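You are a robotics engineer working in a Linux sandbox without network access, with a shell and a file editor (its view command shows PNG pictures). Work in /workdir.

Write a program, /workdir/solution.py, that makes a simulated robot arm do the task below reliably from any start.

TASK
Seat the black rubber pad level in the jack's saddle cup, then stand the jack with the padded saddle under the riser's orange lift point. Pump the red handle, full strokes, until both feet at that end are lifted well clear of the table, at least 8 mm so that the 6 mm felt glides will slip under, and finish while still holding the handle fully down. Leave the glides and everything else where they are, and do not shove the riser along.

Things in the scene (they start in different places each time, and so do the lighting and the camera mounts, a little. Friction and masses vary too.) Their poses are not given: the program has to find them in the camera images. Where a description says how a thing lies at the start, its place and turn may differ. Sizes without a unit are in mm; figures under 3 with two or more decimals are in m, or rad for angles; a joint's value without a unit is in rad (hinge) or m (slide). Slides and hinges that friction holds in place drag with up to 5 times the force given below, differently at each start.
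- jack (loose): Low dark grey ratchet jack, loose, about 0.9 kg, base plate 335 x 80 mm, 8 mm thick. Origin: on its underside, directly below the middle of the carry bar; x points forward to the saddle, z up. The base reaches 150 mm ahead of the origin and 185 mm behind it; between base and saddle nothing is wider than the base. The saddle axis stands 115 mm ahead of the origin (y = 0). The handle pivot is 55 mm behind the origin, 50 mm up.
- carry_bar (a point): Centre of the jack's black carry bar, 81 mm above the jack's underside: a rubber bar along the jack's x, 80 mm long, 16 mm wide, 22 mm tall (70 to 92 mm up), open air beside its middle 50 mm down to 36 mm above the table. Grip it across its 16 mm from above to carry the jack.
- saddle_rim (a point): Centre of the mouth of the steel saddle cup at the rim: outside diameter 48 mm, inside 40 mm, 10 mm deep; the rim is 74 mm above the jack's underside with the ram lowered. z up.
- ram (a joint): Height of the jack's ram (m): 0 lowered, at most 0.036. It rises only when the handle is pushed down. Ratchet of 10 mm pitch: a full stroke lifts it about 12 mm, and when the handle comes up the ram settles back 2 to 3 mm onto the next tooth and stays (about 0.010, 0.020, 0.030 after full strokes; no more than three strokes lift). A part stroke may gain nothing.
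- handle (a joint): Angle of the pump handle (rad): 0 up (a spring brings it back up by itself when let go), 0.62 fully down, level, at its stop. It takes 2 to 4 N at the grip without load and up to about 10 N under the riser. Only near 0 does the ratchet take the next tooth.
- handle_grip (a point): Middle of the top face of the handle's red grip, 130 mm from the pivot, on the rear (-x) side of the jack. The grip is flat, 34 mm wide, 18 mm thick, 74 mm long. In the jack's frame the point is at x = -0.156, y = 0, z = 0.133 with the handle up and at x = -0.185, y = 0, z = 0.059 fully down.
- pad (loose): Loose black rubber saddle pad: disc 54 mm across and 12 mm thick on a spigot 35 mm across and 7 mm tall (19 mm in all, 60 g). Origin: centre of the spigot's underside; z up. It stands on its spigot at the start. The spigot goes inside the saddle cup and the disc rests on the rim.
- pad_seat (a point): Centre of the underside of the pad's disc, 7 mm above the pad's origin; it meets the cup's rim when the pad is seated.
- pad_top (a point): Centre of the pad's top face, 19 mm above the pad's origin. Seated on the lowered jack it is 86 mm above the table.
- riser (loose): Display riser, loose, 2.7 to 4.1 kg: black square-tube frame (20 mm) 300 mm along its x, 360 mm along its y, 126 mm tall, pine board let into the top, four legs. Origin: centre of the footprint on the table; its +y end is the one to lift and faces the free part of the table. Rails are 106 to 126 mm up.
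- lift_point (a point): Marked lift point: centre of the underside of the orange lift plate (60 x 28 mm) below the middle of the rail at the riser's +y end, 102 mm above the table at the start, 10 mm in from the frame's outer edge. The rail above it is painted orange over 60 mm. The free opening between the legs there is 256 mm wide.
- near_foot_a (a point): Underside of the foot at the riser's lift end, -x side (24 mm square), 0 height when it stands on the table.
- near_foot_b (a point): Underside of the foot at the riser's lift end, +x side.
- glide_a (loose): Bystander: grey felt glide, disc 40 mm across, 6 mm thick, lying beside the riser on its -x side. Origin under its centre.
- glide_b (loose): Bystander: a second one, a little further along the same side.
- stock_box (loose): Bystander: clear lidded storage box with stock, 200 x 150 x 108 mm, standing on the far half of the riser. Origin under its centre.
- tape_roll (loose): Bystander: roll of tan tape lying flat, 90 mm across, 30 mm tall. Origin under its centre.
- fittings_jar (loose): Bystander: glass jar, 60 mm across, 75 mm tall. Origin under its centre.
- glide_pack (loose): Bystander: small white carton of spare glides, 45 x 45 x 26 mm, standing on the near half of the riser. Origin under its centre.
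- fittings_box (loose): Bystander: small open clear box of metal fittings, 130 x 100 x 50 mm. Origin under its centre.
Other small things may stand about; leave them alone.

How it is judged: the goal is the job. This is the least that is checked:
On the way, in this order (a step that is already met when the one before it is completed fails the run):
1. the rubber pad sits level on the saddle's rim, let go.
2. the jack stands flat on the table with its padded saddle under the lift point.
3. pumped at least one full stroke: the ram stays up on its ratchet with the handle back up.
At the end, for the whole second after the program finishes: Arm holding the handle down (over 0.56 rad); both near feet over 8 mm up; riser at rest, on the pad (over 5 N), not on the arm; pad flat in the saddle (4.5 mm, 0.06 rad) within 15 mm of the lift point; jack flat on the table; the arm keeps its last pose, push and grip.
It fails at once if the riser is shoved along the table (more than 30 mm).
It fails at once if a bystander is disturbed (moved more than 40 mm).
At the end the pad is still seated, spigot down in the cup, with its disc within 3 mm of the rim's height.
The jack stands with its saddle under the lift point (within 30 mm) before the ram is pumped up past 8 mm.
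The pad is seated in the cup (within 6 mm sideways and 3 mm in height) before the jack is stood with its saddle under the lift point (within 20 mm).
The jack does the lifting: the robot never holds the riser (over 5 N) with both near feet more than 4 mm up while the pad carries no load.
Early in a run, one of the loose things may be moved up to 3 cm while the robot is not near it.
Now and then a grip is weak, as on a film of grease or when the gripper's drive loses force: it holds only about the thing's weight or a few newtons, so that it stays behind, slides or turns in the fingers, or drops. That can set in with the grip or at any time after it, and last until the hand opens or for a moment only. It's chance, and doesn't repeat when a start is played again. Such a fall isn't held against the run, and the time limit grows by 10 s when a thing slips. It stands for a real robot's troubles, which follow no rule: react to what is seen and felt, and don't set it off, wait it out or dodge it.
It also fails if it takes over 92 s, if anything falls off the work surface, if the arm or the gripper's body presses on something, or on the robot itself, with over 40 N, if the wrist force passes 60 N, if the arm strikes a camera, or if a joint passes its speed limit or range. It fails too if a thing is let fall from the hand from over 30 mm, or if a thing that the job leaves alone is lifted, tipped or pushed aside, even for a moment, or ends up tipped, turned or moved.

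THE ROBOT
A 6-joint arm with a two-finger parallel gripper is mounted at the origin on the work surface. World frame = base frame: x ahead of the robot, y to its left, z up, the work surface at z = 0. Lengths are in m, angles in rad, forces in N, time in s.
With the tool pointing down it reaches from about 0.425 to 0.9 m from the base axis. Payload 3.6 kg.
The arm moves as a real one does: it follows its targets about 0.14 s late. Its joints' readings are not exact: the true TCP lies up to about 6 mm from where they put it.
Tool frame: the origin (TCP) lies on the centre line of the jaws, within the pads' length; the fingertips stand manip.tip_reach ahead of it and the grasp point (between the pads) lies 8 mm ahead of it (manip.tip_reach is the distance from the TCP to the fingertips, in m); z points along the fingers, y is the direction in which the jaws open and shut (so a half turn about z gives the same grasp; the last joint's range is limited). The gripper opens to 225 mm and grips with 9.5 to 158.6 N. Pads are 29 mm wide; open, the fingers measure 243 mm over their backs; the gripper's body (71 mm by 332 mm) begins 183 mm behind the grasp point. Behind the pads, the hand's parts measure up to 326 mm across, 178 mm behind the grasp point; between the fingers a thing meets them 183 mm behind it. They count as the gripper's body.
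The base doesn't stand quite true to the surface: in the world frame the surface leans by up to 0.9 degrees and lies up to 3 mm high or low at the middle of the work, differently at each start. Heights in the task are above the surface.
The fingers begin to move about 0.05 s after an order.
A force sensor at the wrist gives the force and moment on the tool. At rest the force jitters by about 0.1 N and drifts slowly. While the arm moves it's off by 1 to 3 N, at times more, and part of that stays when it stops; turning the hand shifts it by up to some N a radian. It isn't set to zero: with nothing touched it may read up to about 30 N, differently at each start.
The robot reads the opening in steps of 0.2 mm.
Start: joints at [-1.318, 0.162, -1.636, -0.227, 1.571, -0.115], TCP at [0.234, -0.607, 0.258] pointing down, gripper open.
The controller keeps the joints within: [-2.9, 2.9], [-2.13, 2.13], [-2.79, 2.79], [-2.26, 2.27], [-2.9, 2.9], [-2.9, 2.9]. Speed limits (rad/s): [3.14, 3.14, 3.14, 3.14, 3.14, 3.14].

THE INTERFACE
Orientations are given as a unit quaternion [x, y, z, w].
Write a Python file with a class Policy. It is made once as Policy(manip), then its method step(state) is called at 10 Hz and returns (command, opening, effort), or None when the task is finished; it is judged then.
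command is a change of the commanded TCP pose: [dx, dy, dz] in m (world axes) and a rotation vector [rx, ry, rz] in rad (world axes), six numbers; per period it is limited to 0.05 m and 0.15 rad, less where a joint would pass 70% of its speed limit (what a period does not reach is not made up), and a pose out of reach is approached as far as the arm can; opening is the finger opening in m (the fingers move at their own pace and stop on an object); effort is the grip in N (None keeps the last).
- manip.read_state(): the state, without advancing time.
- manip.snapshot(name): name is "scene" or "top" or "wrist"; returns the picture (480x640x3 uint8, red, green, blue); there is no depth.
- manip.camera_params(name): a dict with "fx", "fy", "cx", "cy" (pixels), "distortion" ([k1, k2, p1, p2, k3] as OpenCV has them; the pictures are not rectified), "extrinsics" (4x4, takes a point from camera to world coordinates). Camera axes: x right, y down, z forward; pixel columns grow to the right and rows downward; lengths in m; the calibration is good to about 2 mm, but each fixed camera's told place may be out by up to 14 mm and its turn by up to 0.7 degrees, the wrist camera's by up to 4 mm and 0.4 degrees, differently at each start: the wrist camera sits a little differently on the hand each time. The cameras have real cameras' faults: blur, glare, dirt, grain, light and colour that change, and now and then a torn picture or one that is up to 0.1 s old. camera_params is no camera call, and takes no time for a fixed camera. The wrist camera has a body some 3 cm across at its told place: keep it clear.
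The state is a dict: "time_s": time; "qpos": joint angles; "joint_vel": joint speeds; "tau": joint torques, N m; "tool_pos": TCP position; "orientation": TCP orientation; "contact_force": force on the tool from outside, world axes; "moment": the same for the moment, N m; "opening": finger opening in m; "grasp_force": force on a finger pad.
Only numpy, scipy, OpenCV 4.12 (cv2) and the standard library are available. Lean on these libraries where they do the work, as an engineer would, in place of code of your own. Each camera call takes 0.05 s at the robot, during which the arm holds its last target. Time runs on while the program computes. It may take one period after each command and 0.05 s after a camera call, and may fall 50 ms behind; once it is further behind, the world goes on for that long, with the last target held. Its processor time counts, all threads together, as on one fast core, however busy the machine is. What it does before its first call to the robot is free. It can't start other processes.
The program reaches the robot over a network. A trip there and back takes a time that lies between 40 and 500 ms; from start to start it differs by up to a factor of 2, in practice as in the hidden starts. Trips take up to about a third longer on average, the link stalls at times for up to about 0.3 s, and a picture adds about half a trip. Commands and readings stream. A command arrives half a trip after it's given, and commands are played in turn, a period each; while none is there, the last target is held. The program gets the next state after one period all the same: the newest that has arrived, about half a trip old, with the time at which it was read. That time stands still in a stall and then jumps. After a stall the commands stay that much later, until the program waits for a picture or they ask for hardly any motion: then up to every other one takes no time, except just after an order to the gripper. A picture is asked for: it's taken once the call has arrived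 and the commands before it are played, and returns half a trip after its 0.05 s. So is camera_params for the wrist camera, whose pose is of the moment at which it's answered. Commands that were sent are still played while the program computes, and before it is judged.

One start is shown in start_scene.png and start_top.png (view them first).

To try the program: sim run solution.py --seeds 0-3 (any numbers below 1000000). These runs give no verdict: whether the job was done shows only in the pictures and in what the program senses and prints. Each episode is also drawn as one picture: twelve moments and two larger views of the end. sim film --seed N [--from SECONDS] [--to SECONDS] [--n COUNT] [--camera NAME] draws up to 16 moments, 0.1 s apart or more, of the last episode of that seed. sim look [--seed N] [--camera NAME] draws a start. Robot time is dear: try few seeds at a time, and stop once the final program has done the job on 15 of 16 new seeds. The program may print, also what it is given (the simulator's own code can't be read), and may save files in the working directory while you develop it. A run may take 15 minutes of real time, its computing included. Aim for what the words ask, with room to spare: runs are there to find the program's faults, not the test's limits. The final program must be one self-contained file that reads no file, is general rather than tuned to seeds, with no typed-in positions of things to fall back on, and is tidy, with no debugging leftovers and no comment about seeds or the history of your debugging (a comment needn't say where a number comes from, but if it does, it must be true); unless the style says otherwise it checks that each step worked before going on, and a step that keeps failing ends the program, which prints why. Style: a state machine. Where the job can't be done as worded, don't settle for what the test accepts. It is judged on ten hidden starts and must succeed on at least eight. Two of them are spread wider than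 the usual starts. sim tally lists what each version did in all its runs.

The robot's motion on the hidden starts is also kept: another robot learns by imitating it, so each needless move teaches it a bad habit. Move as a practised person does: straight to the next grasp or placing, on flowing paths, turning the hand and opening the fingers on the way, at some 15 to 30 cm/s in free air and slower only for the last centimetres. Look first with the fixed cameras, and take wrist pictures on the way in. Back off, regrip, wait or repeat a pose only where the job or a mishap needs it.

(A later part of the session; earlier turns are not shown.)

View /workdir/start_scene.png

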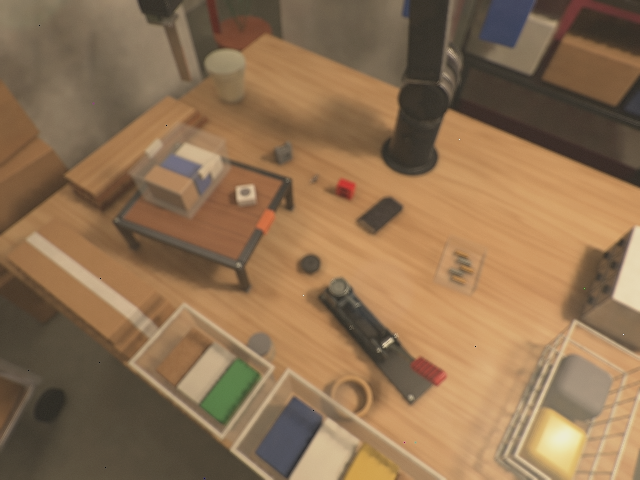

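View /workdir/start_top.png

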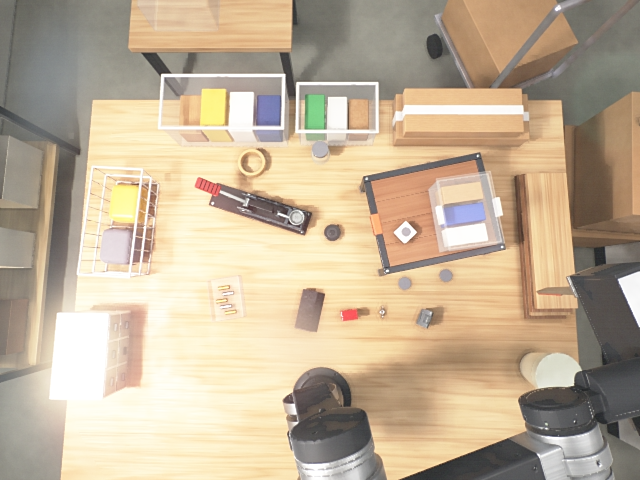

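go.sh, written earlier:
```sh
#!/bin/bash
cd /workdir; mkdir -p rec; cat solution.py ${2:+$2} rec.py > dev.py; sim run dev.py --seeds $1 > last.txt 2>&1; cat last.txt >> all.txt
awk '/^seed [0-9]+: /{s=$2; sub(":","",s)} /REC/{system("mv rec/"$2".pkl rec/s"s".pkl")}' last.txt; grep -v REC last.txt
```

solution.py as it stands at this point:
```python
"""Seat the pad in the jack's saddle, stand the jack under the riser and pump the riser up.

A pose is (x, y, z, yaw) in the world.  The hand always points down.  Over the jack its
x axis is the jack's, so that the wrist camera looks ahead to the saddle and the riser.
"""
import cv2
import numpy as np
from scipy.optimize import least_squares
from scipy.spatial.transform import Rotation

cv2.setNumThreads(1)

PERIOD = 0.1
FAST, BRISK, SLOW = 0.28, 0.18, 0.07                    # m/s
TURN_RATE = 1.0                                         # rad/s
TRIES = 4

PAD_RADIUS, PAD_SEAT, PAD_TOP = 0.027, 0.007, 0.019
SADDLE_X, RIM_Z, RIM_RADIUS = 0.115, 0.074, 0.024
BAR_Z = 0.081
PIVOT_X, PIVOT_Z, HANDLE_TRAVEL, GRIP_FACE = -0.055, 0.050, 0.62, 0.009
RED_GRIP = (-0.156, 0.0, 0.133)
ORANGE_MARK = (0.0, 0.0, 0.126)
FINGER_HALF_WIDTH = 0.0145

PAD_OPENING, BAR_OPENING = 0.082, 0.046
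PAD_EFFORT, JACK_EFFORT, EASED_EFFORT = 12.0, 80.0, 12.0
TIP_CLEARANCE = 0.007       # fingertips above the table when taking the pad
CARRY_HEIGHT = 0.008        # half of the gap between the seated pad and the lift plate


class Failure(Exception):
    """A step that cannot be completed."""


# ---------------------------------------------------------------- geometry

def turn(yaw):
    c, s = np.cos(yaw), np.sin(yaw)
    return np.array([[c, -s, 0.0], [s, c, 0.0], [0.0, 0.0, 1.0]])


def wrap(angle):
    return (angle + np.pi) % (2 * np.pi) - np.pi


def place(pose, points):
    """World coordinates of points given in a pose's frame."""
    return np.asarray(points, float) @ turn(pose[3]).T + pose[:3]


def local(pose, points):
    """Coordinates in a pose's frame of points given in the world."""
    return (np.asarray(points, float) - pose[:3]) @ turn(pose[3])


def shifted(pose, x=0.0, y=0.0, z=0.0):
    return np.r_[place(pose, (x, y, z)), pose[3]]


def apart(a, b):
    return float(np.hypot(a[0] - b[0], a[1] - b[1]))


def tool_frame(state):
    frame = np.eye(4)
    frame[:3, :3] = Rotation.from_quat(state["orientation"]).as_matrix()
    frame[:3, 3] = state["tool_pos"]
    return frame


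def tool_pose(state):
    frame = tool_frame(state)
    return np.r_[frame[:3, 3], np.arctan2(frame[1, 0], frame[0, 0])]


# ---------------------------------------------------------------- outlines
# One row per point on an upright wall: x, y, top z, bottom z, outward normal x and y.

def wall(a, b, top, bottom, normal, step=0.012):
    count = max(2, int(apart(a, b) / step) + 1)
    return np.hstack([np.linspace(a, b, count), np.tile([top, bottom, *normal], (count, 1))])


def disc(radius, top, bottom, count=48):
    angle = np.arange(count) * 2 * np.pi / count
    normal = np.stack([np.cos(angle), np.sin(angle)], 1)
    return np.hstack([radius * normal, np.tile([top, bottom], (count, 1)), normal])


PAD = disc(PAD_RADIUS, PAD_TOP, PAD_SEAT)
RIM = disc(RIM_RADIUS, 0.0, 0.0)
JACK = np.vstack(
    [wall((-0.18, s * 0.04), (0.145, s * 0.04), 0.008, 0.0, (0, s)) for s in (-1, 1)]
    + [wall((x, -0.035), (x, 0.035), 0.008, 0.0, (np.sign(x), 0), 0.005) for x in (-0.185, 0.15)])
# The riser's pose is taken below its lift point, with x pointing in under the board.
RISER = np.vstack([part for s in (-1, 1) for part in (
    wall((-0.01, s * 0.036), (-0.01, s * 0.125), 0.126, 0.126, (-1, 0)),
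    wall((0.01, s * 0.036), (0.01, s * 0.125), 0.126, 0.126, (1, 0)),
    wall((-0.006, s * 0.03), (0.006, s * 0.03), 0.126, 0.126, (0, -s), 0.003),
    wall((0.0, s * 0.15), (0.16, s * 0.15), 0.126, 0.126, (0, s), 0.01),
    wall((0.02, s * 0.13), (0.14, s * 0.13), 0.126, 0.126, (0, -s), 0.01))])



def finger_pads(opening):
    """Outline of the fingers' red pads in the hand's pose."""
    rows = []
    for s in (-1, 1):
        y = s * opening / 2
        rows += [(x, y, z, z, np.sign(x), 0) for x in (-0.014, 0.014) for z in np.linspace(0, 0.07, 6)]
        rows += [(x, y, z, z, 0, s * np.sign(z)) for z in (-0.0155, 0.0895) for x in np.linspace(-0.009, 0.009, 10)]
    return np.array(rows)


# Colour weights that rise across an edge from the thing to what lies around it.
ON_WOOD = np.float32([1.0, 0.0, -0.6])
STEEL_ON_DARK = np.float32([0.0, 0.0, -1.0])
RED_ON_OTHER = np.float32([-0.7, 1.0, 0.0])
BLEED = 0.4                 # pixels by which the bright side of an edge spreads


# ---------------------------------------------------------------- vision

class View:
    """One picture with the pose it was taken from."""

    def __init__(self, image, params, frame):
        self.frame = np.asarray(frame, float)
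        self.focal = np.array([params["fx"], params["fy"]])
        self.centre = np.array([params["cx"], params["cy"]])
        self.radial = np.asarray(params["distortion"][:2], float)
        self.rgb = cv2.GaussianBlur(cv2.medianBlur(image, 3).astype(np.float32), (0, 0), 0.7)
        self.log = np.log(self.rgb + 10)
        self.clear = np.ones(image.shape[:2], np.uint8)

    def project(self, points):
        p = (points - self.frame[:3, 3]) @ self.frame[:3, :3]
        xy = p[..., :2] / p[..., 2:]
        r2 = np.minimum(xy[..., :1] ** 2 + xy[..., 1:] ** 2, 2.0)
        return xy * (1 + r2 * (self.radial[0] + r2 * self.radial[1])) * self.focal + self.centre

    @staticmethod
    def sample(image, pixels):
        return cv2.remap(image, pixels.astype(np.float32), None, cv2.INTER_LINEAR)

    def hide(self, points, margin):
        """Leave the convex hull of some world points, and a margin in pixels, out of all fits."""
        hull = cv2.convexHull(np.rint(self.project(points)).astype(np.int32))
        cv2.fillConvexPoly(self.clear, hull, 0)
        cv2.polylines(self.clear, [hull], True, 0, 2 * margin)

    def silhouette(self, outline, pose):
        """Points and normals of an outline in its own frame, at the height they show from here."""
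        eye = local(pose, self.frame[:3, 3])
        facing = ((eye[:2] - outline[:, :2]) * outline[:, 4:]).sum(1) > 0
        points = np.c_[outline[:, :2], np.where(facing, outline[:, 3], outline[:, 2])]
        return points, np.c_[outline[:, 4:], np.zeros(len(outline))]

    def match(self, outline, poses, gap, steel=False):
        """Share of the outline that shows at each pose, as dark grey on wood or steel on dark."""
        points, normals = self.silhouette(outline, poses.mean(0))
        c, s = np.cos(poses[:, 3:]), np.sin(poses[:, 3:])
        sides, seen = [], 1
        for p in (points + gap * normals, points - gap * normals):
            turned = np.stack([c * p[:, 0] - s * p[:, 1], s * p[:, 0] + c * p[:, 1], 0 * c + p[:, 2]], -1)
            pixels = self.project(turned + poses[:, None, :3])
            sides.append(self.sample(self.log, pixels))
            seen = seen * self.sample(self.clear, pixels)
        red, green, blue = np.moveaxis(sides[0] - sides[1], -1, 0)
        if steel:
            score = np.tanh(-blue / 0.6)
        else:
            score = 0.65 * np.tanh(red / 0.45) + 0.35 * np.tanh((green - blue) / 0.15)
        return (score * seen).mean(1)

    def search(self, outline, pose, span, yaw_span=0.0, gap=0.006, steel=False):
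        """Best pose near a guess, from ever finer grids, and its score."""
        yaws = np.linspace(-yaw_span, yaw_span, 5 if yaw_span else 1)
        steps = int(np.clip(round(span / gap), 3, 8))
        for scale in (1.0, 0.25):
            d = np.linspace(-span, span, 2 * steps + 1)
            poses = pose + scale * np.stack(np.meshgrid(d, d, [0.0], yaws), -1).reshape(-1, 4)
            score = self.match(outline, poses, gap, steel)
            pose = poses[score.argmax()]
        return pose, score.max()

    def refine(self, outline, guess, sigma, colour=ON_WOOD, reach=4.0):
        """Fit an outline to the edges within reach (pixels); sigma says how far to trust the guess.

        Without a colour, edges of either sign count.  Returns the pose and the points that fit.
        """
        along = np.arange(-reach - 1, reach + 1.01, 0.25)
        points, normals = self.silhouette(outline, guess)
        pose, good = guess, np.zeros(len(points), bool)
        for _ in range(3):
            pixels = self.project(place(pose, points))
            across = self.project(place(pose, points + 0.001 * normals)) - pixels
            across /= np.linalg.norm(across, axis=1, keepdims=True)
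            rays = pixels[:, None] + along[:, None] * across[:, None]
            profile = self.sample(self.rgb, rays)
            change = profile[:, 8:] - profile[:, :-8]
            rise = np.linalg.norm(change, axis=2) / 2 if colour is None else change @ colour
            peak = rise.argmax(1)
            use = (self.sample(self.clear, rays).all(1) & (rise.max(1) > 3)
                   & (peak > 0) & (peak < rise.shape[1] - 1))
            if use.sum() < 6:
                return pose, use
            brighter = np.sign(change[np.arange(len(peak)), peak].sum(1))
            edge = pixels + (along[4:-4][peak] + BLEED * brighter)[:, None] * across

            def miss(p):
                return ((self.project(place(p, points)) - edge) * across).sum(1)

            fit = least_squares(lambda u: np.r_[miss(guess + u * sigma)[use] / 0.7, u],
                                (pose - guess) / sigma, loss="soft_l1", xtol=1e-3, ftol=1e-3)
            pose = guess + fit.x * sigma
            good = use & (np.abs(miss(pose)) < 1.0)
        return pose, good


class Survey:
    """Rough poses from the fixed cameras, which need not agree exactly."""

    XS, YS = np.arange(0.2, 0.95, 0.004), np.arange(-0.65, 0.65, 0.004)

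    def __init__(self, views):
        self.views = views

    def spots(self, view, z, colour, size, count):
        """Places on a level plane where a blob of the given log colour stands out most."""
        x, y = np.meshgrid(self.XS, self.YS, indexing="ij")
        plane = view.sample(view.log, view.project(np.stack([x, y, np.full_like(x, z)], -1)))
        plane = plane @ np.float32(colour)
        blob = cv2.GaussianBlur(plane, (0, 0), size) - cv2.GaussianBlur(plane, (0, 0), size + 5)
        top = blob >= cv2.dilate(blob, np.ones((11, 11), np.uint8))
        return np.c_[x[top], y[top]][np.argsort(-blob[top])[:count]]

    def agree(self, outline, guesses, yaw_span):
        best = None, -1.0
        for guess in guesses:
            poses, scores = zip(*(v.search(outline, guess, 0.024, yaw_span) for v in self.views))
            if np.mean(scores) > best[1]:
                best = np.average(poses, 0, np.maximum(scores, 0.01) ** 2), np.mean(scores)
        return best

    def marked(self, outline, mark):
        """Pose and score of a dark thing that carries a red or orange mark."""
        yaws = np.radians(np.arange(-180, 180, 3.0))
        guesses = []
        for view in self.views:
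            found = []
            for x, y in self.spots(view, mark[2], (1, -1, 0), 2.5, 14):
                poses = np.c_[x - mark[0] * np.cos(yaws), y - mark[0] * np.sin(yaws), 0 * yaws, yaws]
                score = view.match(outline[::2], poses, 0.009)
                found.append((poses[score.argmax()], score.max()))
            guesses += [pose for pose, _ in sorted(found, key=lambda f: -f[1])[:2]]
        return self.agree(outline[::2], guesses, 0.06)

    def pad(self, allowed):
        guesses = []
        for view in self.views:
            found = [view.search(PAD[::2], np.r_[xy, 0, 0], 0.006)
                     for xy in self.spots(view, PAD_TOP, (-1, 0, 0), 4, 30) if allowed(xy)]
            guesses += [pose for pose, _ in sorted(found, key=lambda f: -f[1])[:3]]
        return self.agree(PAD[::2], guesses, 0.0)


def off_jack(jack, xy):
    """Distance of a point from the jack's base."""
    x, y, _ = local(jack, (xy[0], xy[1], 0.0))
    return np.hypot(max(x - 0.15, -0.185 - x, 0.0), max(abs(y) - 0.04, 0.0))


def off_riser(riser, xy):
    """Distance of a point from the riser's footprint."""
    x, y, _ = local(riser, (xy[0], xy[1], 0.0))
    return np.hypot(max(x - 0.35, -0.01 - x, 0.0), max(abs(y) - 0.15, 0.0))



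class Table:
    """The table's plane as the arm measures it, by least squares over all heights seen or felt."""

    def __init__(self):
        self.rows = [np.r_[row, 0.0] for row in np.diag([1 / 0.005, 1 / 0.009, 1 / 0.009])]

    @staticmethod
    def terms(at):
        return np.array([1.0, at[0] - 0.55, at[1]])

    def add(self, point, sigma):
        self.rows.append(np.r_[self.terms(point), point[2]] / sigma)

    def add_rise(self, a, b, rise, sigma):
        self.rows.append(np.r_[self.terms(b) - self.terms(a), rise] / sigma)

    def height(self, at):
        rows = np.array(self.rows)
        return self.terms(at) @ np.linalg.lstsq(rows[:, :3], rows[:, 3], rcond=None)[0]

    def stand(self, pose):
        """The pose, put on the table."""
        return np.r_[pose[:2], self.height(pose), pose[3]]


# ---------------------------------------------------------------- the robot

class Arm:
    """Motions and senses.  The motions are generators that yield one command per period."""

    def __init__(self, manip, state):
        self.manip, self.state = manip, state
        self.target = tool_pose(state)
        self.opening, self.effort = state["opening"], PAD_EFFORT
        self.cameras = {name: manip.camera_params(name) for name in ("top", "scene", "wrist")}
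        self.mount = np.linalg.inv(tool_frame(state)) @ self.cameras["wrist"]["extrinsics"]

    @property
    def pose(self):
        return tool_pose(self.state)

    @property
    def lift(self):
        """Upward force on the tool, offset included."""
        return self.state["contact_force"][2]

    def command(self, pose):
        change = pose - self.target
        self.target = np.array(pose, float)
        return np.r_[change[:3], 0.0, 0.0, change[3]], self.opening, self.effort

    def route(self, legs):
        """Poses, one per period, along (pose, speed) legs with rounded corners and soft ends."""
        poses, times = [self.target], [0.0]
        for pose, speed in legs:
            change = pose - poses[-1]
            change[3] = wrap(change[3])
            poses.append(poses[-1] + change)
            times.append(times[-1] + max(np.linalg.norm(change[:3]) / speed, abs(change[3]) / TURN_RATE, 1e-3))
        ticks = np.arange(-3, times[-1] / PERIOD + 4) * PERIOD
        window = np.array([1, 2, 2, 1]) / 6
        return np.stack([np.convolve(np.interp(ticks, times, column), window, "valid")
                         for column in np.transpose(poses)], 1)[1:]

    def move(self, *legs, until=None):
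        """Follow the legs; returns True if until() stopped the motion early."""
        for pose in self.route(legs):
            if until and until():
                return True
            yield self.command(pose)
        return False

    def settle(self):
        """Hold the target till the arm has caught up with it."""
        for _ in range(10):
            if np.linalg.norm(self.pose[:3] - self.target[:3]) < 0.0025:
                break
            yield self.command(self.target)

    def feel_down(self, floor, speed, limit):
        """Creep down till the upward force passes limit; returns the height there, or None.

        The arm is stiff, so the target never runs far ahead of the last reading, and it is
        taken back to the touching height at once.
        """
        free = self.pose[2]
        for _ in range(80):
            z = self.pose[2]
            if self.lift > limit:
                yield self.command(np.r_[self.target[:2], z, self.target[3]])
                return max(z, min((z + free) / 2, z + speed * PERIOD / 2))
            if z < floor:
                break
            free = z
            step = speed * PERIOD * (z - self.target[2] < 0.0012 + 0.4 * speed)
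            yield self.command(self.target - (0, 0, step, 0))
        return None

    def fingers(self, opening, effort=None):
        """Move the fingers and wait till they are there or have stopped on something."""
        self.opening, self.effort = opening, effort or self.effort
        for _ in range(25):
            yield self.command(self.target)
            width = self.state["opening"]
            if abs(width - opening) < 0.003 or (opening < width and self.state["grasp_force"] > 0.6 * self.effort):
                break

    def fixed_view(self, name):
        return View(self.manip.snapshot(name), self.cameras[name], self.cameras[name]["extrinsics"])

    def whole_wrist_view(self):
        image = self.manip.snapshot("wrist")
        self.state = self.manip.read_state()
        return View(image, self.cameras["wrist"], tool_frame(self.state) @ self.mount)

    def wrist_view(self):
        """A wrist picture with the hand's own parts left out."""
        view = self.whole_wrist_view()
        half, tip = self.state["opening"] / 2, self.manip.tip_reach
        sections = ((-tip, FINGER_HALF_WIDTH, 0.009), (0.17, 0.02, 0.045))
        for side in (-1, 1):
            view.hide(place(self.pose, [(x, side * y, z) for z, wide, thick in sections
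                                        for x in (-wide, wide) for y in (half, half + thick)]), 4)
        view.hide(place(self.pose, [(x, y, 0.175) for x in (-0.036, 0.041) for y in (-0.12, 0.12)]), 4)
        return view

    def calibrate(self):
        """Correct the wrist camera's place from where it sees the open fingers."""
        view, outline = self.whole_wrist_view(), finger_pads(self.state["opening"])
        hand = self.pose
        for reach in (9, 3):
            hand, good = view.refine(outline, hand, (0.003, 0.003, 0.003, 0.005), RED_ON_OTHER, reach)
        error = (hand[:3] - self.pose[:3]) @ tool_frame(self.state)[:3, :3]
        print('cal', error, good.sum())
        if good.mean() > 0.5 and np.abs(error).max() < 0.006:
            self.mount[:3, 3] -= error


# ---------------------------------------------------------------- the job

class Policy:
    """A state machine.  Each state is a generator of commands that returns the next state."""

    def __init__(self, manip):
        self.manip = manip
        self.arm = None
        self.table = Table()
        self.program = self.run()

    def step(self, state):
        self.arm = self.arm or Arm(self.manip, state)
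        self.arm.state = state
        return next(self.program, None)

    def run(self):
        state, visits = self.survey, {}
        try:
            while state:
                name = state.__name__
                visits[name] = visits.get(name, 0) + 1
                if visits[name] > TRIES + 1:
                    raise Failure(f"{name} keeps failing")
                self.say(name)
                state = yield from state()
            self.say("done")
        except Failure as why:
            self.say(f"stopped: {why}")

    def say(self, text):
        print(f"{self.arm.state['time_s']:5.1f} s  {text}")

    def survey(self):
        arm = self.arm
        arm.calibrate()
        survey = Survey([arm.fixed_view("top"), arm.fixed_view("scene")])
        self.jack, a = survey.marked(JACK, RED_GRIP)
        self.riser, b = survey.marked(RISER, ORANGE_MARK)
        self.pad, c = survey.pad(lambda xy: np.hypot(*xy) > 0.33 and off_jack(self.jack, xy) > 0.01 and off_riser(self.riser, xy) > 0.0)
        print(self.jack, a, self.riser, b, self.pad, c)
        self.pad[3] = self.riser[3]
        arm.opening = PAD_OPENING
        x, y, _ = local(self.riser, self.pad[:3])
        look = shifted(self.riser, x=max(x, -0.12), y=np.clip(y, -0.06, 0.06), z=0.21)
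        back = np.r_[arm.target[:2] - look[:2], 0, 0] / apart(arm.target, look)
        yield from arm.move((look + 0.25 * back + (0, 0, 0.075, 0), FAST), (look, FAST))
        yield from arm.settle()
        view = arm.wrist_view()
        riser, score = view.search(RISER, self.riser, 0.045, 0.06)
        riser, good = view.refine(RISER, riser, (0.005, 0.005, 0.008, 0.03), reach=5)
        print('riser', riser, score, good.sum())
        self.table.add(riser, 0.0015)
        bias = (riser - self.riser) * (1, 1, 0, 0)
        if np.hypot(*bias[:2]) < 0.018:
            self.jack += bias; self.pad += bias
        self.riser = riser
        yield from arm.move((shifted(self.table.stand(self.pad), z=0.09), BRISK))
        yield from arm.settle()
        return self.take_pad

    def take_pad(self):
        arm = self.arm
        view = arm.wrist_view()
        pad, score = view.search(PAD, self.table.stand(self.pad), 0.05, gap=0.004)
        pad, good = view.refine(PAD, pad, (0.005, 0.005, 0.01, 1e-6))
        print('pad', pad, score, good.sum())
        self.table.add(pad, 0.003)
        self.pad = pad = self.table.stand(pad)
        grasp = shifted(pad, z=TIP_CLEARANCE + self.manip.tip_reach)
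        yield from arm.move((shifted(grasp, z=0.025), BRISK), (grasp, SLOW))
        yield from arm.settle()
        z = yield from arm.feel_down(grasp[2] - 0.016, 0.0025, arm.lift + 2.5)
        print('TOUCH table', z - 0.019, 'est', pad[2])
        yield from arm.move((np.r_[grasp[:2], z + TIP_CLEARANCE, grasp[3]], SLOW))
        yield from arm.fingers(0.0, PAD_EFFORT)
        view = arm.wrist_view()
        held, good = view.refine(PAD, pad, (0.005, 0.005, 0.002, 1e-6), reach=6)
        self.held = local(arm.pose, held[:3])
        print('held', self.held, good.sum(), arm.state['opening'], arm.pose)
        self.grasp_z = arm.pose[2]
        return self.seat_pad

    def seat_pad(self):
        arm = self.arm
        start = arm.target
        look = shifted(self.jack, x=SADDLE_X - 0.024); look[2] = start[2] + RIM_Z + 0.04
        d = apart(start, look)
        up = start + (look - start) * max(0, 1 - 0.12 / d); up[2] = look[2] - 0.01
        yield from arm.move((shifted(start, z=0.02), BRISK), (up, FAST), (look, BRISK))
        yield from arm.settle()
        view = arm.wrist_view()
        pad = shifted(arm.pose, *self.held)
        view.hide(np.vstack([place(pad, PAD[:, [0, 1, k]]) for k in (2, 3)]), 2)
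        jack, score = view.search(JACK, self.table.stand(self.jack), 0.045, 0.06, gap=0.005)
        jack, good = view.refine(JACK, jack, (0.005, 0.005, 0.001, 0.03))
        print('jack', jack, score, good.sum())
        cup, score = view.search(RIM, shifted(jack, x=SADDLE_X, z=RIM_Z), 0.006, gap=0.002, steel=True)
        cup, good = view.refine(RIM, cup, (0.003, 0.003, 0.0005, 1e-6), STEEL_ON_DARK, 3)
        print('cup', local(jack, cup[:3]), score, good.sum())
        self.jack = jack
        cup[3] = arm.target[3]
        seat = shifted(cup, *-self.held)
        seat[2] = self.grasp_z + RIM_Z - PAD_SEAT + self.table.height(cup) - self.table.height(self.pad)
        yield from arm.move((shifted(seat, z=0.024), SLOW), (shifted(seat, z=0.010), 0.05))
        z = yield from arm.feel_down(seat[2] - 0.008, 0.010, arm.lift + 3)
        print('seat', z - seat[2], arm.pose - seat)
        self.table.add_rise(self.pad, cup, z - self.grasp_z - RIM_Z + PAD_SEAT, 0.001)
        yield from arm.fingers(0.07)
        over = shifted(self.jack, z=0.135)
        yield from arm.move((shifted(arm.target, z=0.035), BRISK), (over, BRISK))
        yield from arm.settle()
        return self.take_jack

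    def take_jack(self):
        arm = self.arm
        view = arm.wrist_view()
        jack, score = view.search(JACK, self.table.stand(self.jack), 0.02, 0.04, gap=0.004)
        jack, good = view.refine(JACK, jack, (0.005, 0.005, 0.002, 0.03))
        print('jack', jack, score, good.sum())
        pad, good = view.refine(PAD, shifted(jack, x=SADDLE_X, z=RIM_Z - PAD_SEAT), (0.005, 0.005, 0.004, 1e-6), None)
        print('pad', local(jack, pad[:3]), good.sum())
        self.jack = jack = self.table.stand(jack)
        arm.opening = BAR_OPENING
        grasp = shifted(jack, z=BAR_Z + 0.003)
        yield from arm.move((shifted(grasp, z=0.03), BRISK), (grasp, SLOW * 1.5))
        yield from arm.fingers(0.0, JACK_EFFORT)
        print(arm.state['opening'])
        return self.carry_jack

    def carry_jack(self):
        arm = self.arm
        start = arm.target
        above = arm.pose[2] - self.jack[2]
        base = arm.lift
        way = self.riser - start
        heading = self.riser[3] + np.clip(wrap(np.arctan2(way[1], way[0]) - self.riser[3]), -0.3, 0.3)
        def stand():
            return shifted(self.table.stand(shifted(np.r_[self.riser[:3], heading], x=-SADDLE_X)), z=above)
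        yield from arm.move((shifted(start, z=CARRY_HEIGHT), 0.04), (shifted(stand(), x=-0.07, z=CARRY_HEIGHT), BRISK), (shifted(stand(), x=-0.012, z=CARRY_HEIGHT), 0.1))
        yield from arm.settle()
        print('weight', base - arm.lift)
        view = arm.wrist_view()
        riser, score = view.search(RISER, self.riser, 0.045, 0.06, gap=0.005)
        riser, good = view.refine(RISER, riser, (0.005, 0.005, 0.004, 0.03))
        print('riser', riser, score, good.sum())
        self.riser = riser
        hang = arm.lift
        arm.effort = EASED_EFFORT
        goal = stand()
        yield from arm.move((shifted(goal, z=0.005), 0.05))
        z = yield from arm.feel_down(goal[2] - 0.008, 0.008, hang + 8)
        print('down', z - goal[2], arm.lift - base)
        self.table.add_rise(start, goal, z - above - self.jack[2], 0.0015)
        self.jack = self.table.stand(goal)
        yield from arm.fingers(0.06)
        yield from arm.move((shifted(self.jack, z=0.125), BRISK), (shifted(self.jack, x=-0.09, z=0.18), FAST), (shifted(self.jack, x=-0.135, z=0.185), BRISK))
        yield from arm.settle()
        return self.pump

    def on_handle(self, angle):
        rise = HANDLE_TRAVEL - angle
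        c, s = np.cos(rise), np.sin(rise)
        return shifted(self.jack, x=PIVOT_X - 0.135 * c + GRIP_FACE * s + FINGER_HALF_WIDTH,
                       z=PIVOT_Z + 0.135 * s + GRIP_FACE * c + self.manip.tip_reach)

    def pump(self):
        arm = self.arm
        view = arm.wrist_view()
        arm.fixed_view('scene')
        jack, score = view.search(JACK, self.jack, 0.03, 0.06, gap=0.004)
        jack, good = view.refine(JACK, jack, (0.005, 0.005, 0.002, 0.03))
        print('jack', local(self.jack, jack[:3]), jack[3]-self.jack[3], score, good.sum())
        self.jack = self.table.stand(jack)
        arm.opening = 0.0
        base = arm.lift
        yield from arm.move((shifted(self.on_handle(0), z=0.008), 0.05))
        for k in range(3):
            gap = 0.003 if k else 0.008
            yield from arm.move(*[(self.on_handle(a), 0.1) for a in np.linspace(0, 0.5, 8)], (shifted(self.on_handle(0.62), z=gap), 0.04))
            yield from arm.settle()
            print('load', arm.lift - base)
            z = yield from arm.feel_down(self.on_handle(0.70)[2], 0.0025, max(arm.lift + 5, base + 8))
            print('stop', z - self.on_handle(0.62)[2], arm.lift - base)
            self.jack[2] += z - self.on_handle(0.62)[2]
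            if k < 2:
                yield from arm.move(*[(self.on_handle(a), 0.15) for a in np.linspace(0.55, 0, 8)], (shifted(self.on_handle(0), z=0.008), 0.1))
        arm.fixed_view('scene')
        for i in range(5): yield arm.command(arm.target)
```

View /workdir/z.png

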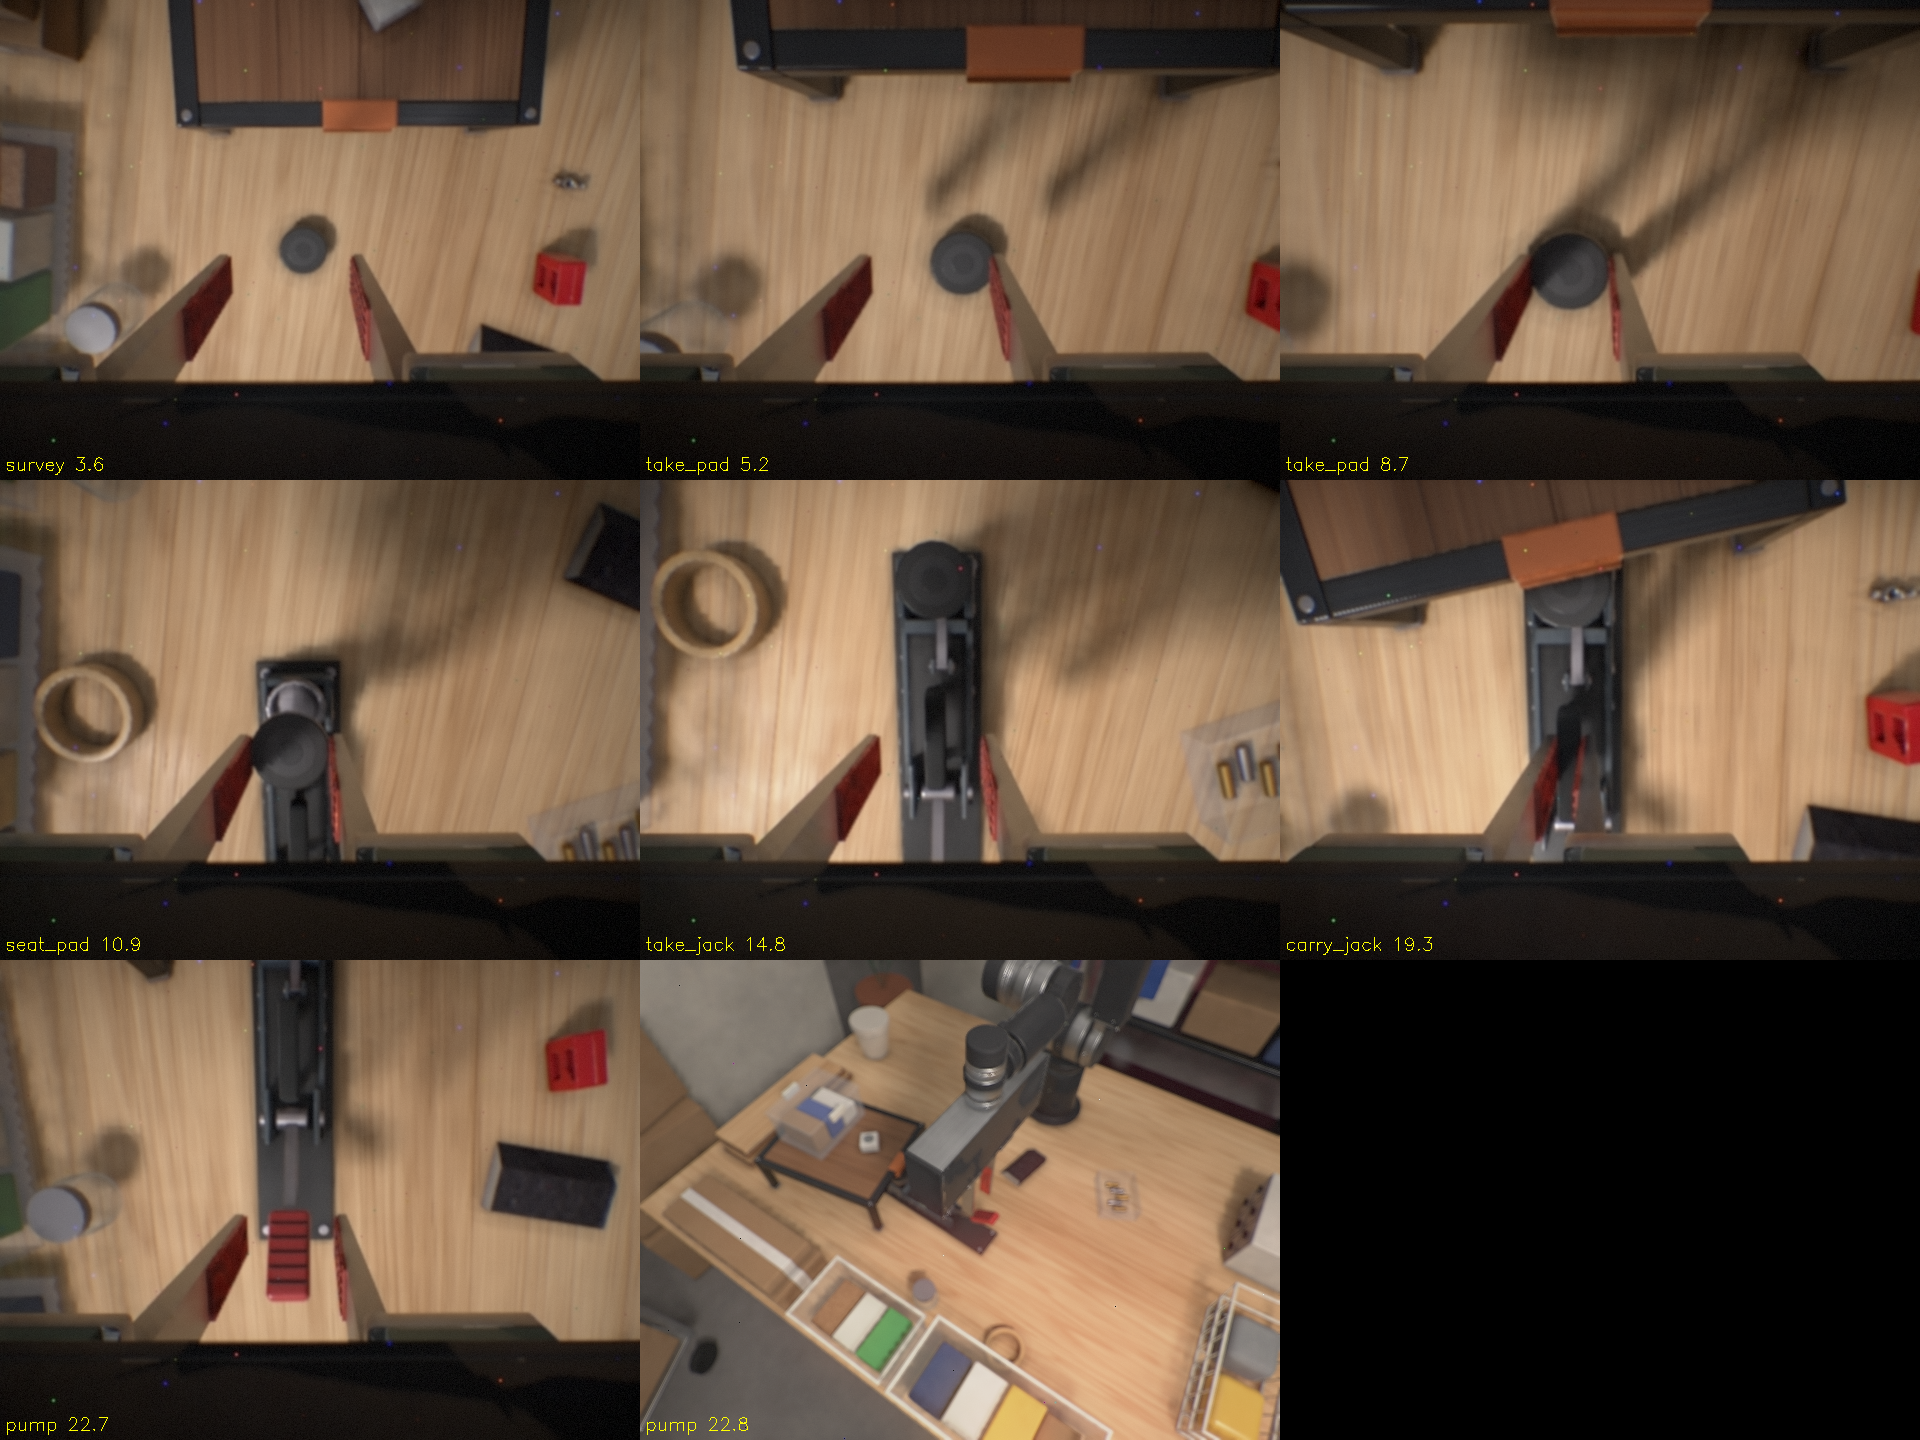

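```bash
cd /workdir; python3 - <<'E'
s=open('solution.py').read()
a=s.index("    def feel_down"); b=s.index("    def fingers")
s=s[:a]+'''    def feel_down(self, floor, speed, limit):
        """Creep straight down till the upward force passes limit; returns the height there, or None.

        The arm is stiff, so it only goes on while readings come in, and stops pushing at once.
        Its joints stick as they reverse, so any sideways drift is steered out.
        """
        line, heard = self.target[:2], None
        while self.pose[2] > floor and self.target[2] > floor - 0.01:
            pose = self.pose
            if self.lift > limit:
                yield self.command(np.r_[line, pose[2], self.target[3]])
                return pose[2]
            step = np.r_[np.clip(0.3 * (line - pose[:2]), -0.001, 0.001), -speed * PERIOD, 0.0]
            fresh, heard = self.state["time_s"] != heard, self.state["time_s"]
            yield self.command(self.target + fresh * step)
        return None

'''+s[b:]
s=s.replace("""        self.pad = pad = self.table.stand(pad)
""","""        self.pad = pad = self.table.stand(pad)
""").replace("print('TOUCH table', z - 0.019, 'est', pad[2])","print('TOUCH table', z - 0.019, 'est', pad[2]); self.table.add(np.r_[pad[:2], z - 0.019], 0.0003); pad = self.table.stand(pad)")
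s=s.replace("held, good = view.refine(PAD, pad, (0.005, 0.005, 0.002, 1e-6), reach=6)","held, good = view.refine(PAD, pad, (0.005, 0.005, 0.0005, 1e-6), reach=6)")
s=s.replace("over = shifted(self.jack, z=0.135)","over = shifted(self.jack, x=0.025, z=0.135)")
s=s.replace("""        jack, score = view.search(JACK, self.table.stand(self.jack), 0.02, 0.04, gap=0.004)
""","""        clear = view.clear.copy()
        view.hide(place(shifted(self.jack, x=SADDLE_X, z=RIM_Z - PAD_SEAT), PAD[:, :3]), 4)
        jack, score = view.search(JACK, self.table.stand(self.jack), 0.02, 0.04, gap=0.004)
""").replace("""        pad, good = view.refine(PAD, shifted(jack, x=SADDLE_X""","""        view.clear = clear
        pad, good = view.refine(PAD, shifted(jack, x=SADDLE_X""")
s=s.replace("yield from arm.move((shifted(start, z=CARRY_HEIGHT), 0.04), (shifted(stand()","yield from arm.move((shifted(start, z=CARRY_HEIGHT), 0.04))\n        yield from arm.move((shifted(stand()")
s=s.replace("self.jack = self.table.stand(goal)","self.jack = self.table.stand(arm.pose)")
s=s.replace("gap = 0.003 if k else 0.008","gap = 0.002 if k else 0.006").replace("0.0025, max(arm.lift + 5, base + 8))","0.008, max(arm.lift + 4, base + 7))")
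open('solution.py','w').write(s)
E
./go.sh 20-24
```

```text
seed 20: ran (28.27 s, 0.37 s of it while the program computed)
  peaks (forces smoothed over 0.04 s; joint_speed as a share of its limit): {'wrist_N': 49.76, 'joint_speed': 0.34}
  printed:
      0.0 s  survey
    cal [ 0.0005  0.0006 -0.0012] 49
    [ 0.4509  0.2519  0.     -2.0207] 0.7589119 [ 0.5087 -0.2203  0.     -1.4326] 0.5757947 [ 0.4553 -0.1261  0.      0.    ] 0.69622636
    riser [ 0.5097 -0.2043 -0.0009 -1.4219] 0.6351025 63
      4.7 s  take_pad
    pad [ 0.4378 -0.1188  0.0022 -1.4326] 0.76274234 24
    TOUCH table -0.0006180975276118932 est -5.2981151769039684e-05
    held [ 0.      0.0012 -0.0266] 20 0.053658 [ 0.4374 -0.1189  0.0256 -1.4308]
     10.4 s  seat_pad
    jack [ 0.4502  0.2661 -0.0017 -2.0062] 0.32734475 29
    cup [ 0.1148 -0.0008  0.0732] 0.5142275 25
    seat -0.007312620079581847 [-0.0001  0.0006 -0.0083  0.0018]
     19.8 s  take_jack
    jack [ 0.4577  0.2836 -0.0074 -2.0143] 0.0877002 6
    pad [0.1175 0.0007 0.0636] 12
    0.015246
     20.9 s  carry_jack
    weight 42.91285634360019
    riser [ 0.509  -0.2023 -0.001  -1.4203] 0.34422722 21
    Traceback (most recent call last):
      File "/workdir/dev.py", line 630, in step
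        try: r=super().step(st)
               ~~~~~~~~~~~~^^^^
      File "/workdir/dev.py", line 432, in step
        return next(self.program, None)
      File "/workdir/dev.py", line 443, in run
        state = yield from state()
                ^^^^^^^^^^^^^^^^^^
      File "/workdir/dev.py", line 574, in carry_jack
        print('down', z - goal[2], arm.lift - base)
                      ~~^~~~~~~~~
    TypeError: unsupported operand type(s) for -: 'NoneType' and 'float'
    
seed 21: ran (35.44 s, 0.44 s of it while the program computed)
  peaks (forces smoothed over 0.04 s; joint_speed as a share of its limit): {'wrist_N': 28.67, 'joint_speed': 0.29}
  printed:
      0.0 s  survey
    cal [ 0.0021  0.0013 -0.0017] 38
    [ 0.5761  0.237   0.     -1.661 ] 0.66314995 [ 0.59   -0.1804  0.     -1.7149] 0.77911603 [ 0.5424 -0.0901  0.      0.    ] 0.7901175
    riser [ 0.5837 -0.1803 -0.0056 -1.7033] 0.7196225 67
      5.1 s  take_pad
    pad [ 0.5363 -0.0864 -0.0093 -1.7149] 0.67596024 31
    TOUCH table 7.003315927404247e-05 est -0.005865306030960139
    held [-0.0024  0.0018 -0.0398] 21 0.053658 [ 0.536  -0.086   0.0261 -1.7147]
      8.3 s  seat_pad
    jack [ 0.5871  0.2307  0.0029 -1.6638] 0.2744154 23
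    cup [0.1133 0.0012 0.0735] 0.6208213 18
    seat 0.0010101004439965477 [ 0.0008 -0.0001  0.0005 -0.    ]
     14.5 s  take_jack
    jack [ 0.586   0.2312 -0.0056 -1.6424] 0.33329988 30
    pad [ 0.1136 -0.0011  0.0905] 24
    0.015444
     15.9 s  carry_jack
    weight 10.05652142907292
    riser [ 0.5846 -0.1803 -0.0001 -1.6857] 0.44578335 30
    down 0.007172750310996567 6.906676856480489
     21.6 s  pump
    jack [ 0.0026 -0.0011 -0.0021] 0.00017697912170988594 0.52330357 47
    load 2.0011088795987755
    stop -0.003402261195352918 14.608322645412397
    load 6.636652808933519
    stop 0.0003279613101793838 15.833945548064245
    load 6.5349313392009645
    stop -3.66302260245005e-05 17.522201888745137
     34.1 s  done
seed 22: ran (39.03 s, 0.41 s of it while the program computed)
  peaks (forces smoothed over 0.04 s; joint_speed as a share of its limit): {'wrist_N': 28.96, 'joint_speed': 0.28}
  printed:
      0.0 s  survey
    cal [-0.0001  0.0016  0.0015] 45
    [ 0.5199  0.2749  0.     -1.8609] 0.71339417 [ 0.5057 -0.2     0.     -1.459 ] 0.84316146 [0.533  0.0386 0.     0.    ] 0.829557
    riser [ 0.5156 -0.199  -0.0049 -1.4431] 0.6532138 60
      5.6 s  take_pad
    pad [ 0.5285  0.0574 -0.0114 -1.459 ] 0.6873115 37
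    TOUCH table -0.0037497409905688384 est -0.006920340093893968
    held [ 0.0002  0.0019 -0.0326] 22 0.053658 [ 0.5281  0.0574  0.0223 -1.4598]
     10.0 s  seat_pad
    jack [ 0.5242  0.2793 -0.0035 -1.8492] 0.28892547 20
    cup [0.1142 0.0007 0.0738] 0.4118944 18
    seat 0.0033663740565231665 [ 0.0011 -0.      0.0027 -0.0002]
     15.8 s  take_jack
    jack [ 0.5227  0.2779 -0.007  -1.8354] 0.35699502 29
    pad [0.1159 0.001  0.069 ] 13
    0.015444
     17.3 s  carry_jack
    weight 9.93937199732871
    riser [ 0.5165 -0.1981 -0.0054 -1.4263] 0.43059 21
    down 0.0053951914452743666 1.0345396928719879
     23.9 s  pump
    jack [ 0.0005  0.001  -0.0001] 0.008106977581306962 0.5466009 48
    load 1.4134354256488706
    stop -0.0009820287855272086 13.682877463340246
    load 7.455434009958584
    stop -0.0002293865348162727 23.488065142046672
    load 7.738088005055305
    stop 0.0003434398558209706 19.6644866490882
     37.6 s  done
seed 23: ran (39.68 s, 0.44 s of it while the program computed)
  peaks (forces smoothed over 0.04 s; joint_speed as a share of its limit): {'wrist_N': 33.16, 'joint_speed': 0.29}
  printed:
      0.0 s  survey
    cal [-0.0005  0.0016 -0.003 ] 55
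    [ 0.4857  0.2849  0.     -1.4434] 0.7855387 [ 0.5538 -0.1547  0.     -1.7259] 0.63486016 [0.5167 0.0337 0.     0.    ] 0.8464055
    riser [ 0.5609 -0.1551 -0.0031 -1.7202] 0.3555021 36
      5.2 s  take_pad
    pad [ 0.5185  0.0407  0.0011 -1.7259] 0.86242056 39
    TOUCH table 0.00015223941871343738 est -0.0013146268387345683
    held [-0.001   0.0002 -0.0262] 22 0.053658 [ 0.5184  0.0399  0.0264 -1.7262]
     10.3 s  seat_pad
    jack [ 0.4709  0.2829  0.0021 -1.4129] 0.301464 25
    cup [0.1146 0.0012 0.0737] 0.5211112 25
    seat -0.0037143144515624504 [ 0.0013  0.0008 -0.004   0.0019]
     16.6 s  take_jack
    jack [ 0.471   0.2831 -0.0023 -1.4077] 0.35213214 30
    pad [0.1155 0.0027 0.0733] 21
    0.015444
     17.9 s  carry_jack
    weight 7.6917915990479955
    riser [ 0.5611 -0.1536  0.0025 -1.6941] 0.34838223 26
    down 0.0026072850774449124 26.974366254140087
     24.8 s  pump
    jack [ 0.0003  0.0006 -0.0011] -0.0007806243718369021 0.5260709 53
    load 1.465012147991389
    stop -0.001771368257858133 14.808426610584172
    load 6.408896807834888
    stop -4.704017162814045e-05 21.437678355369993
    load 6.648603146591991
    stop -1.8194492149278818e-05 22.713635306502695
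     38.3 s  done
seed 24: ran (36.2 s, 0.39 s of it while the program computed)
  peaks (forces smoothed over 0.04 s; joint_speed as a share of its limit): {'wrist_N': 23.57, 'joint_speed': 0.26}
  printed:
      0.0 s  survey
    cal [ 0.0041 -0.0022  0.0008] 51
    [ 0.576   0.2603  0.     -1.2079] 0.74896765 [ 0.5401 -0.1623  0.     -1.5749] 0.89105535 [0.496  0.0072 0.     0.    ] 0.86442566
    riser [ 0.5478 -0.1711 -0.0054 -1.5718] 0.6308119 50
      5.1 s  take_pad
    pad [ 0.526   0.0037 -0.0116 -1.5749] 0.6789803 38
    TOUCH table -0.0008025373769971651 est -0.00669633238977594
    held [ 0.0013  0.002  -0.0325] 25 0.053658 [ 0.5256  0.004   0.0253 -1.5752]
      8.3 s  seat_pad
    jack [ 0.58    0.2567  0.0013 -1.2057] 0.25888953 21
    cup [ 0.1158 -0.0007  0.0738] 0.3140073 16
    seat -0.0006640170039844545 [ 0.0014 -0.     -0.0007  0.    ]
     14.3 s  take_jack
    jack [ 0.5808  0.255  -0.0019 -1.1976] 0.30358297 25
    pad [ 0.1161 -0.0015  0.0802] 17
    0.015444
     15.7 s  carry_jack
    weight 6.136989946368377
    riser [ 0.5436 -0.1697 -0.0054 -1.5718] 0.45546088 1
    down 0.002059785314555848 21.006310113925746
     22.6 s  pump
    jack [-0.013   0.0029 -0.0041] 0.004540808653639372 0.47488892 52
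    load 1.6472428673816557
    stop 0.0013939703913786877 12.402578871970423
    load 6.381049161408524
    stop -8.16246808837684e-05 17.7303506965877
    load 7.46965068836239
    stop -0.0003351872351883972 20.717753989276517
     34.8 s  done
seed 20 drawn, picture: /workdir/pics/film_23_20.png
seed 21 drawn, picture: /workdir/pics/film_23_21.png
seed 22 drawn, picture: /workdir/pics/film_23_22.png
seed 23 drawn, picture: /workdir/pics/film_23_23.png
seed 24 drawn, picture: /workdir/pics/film_23_24.png
5 run
mv: cannot stat 'rec/0.340_0.016_214285.pkl': No such file or directory
```

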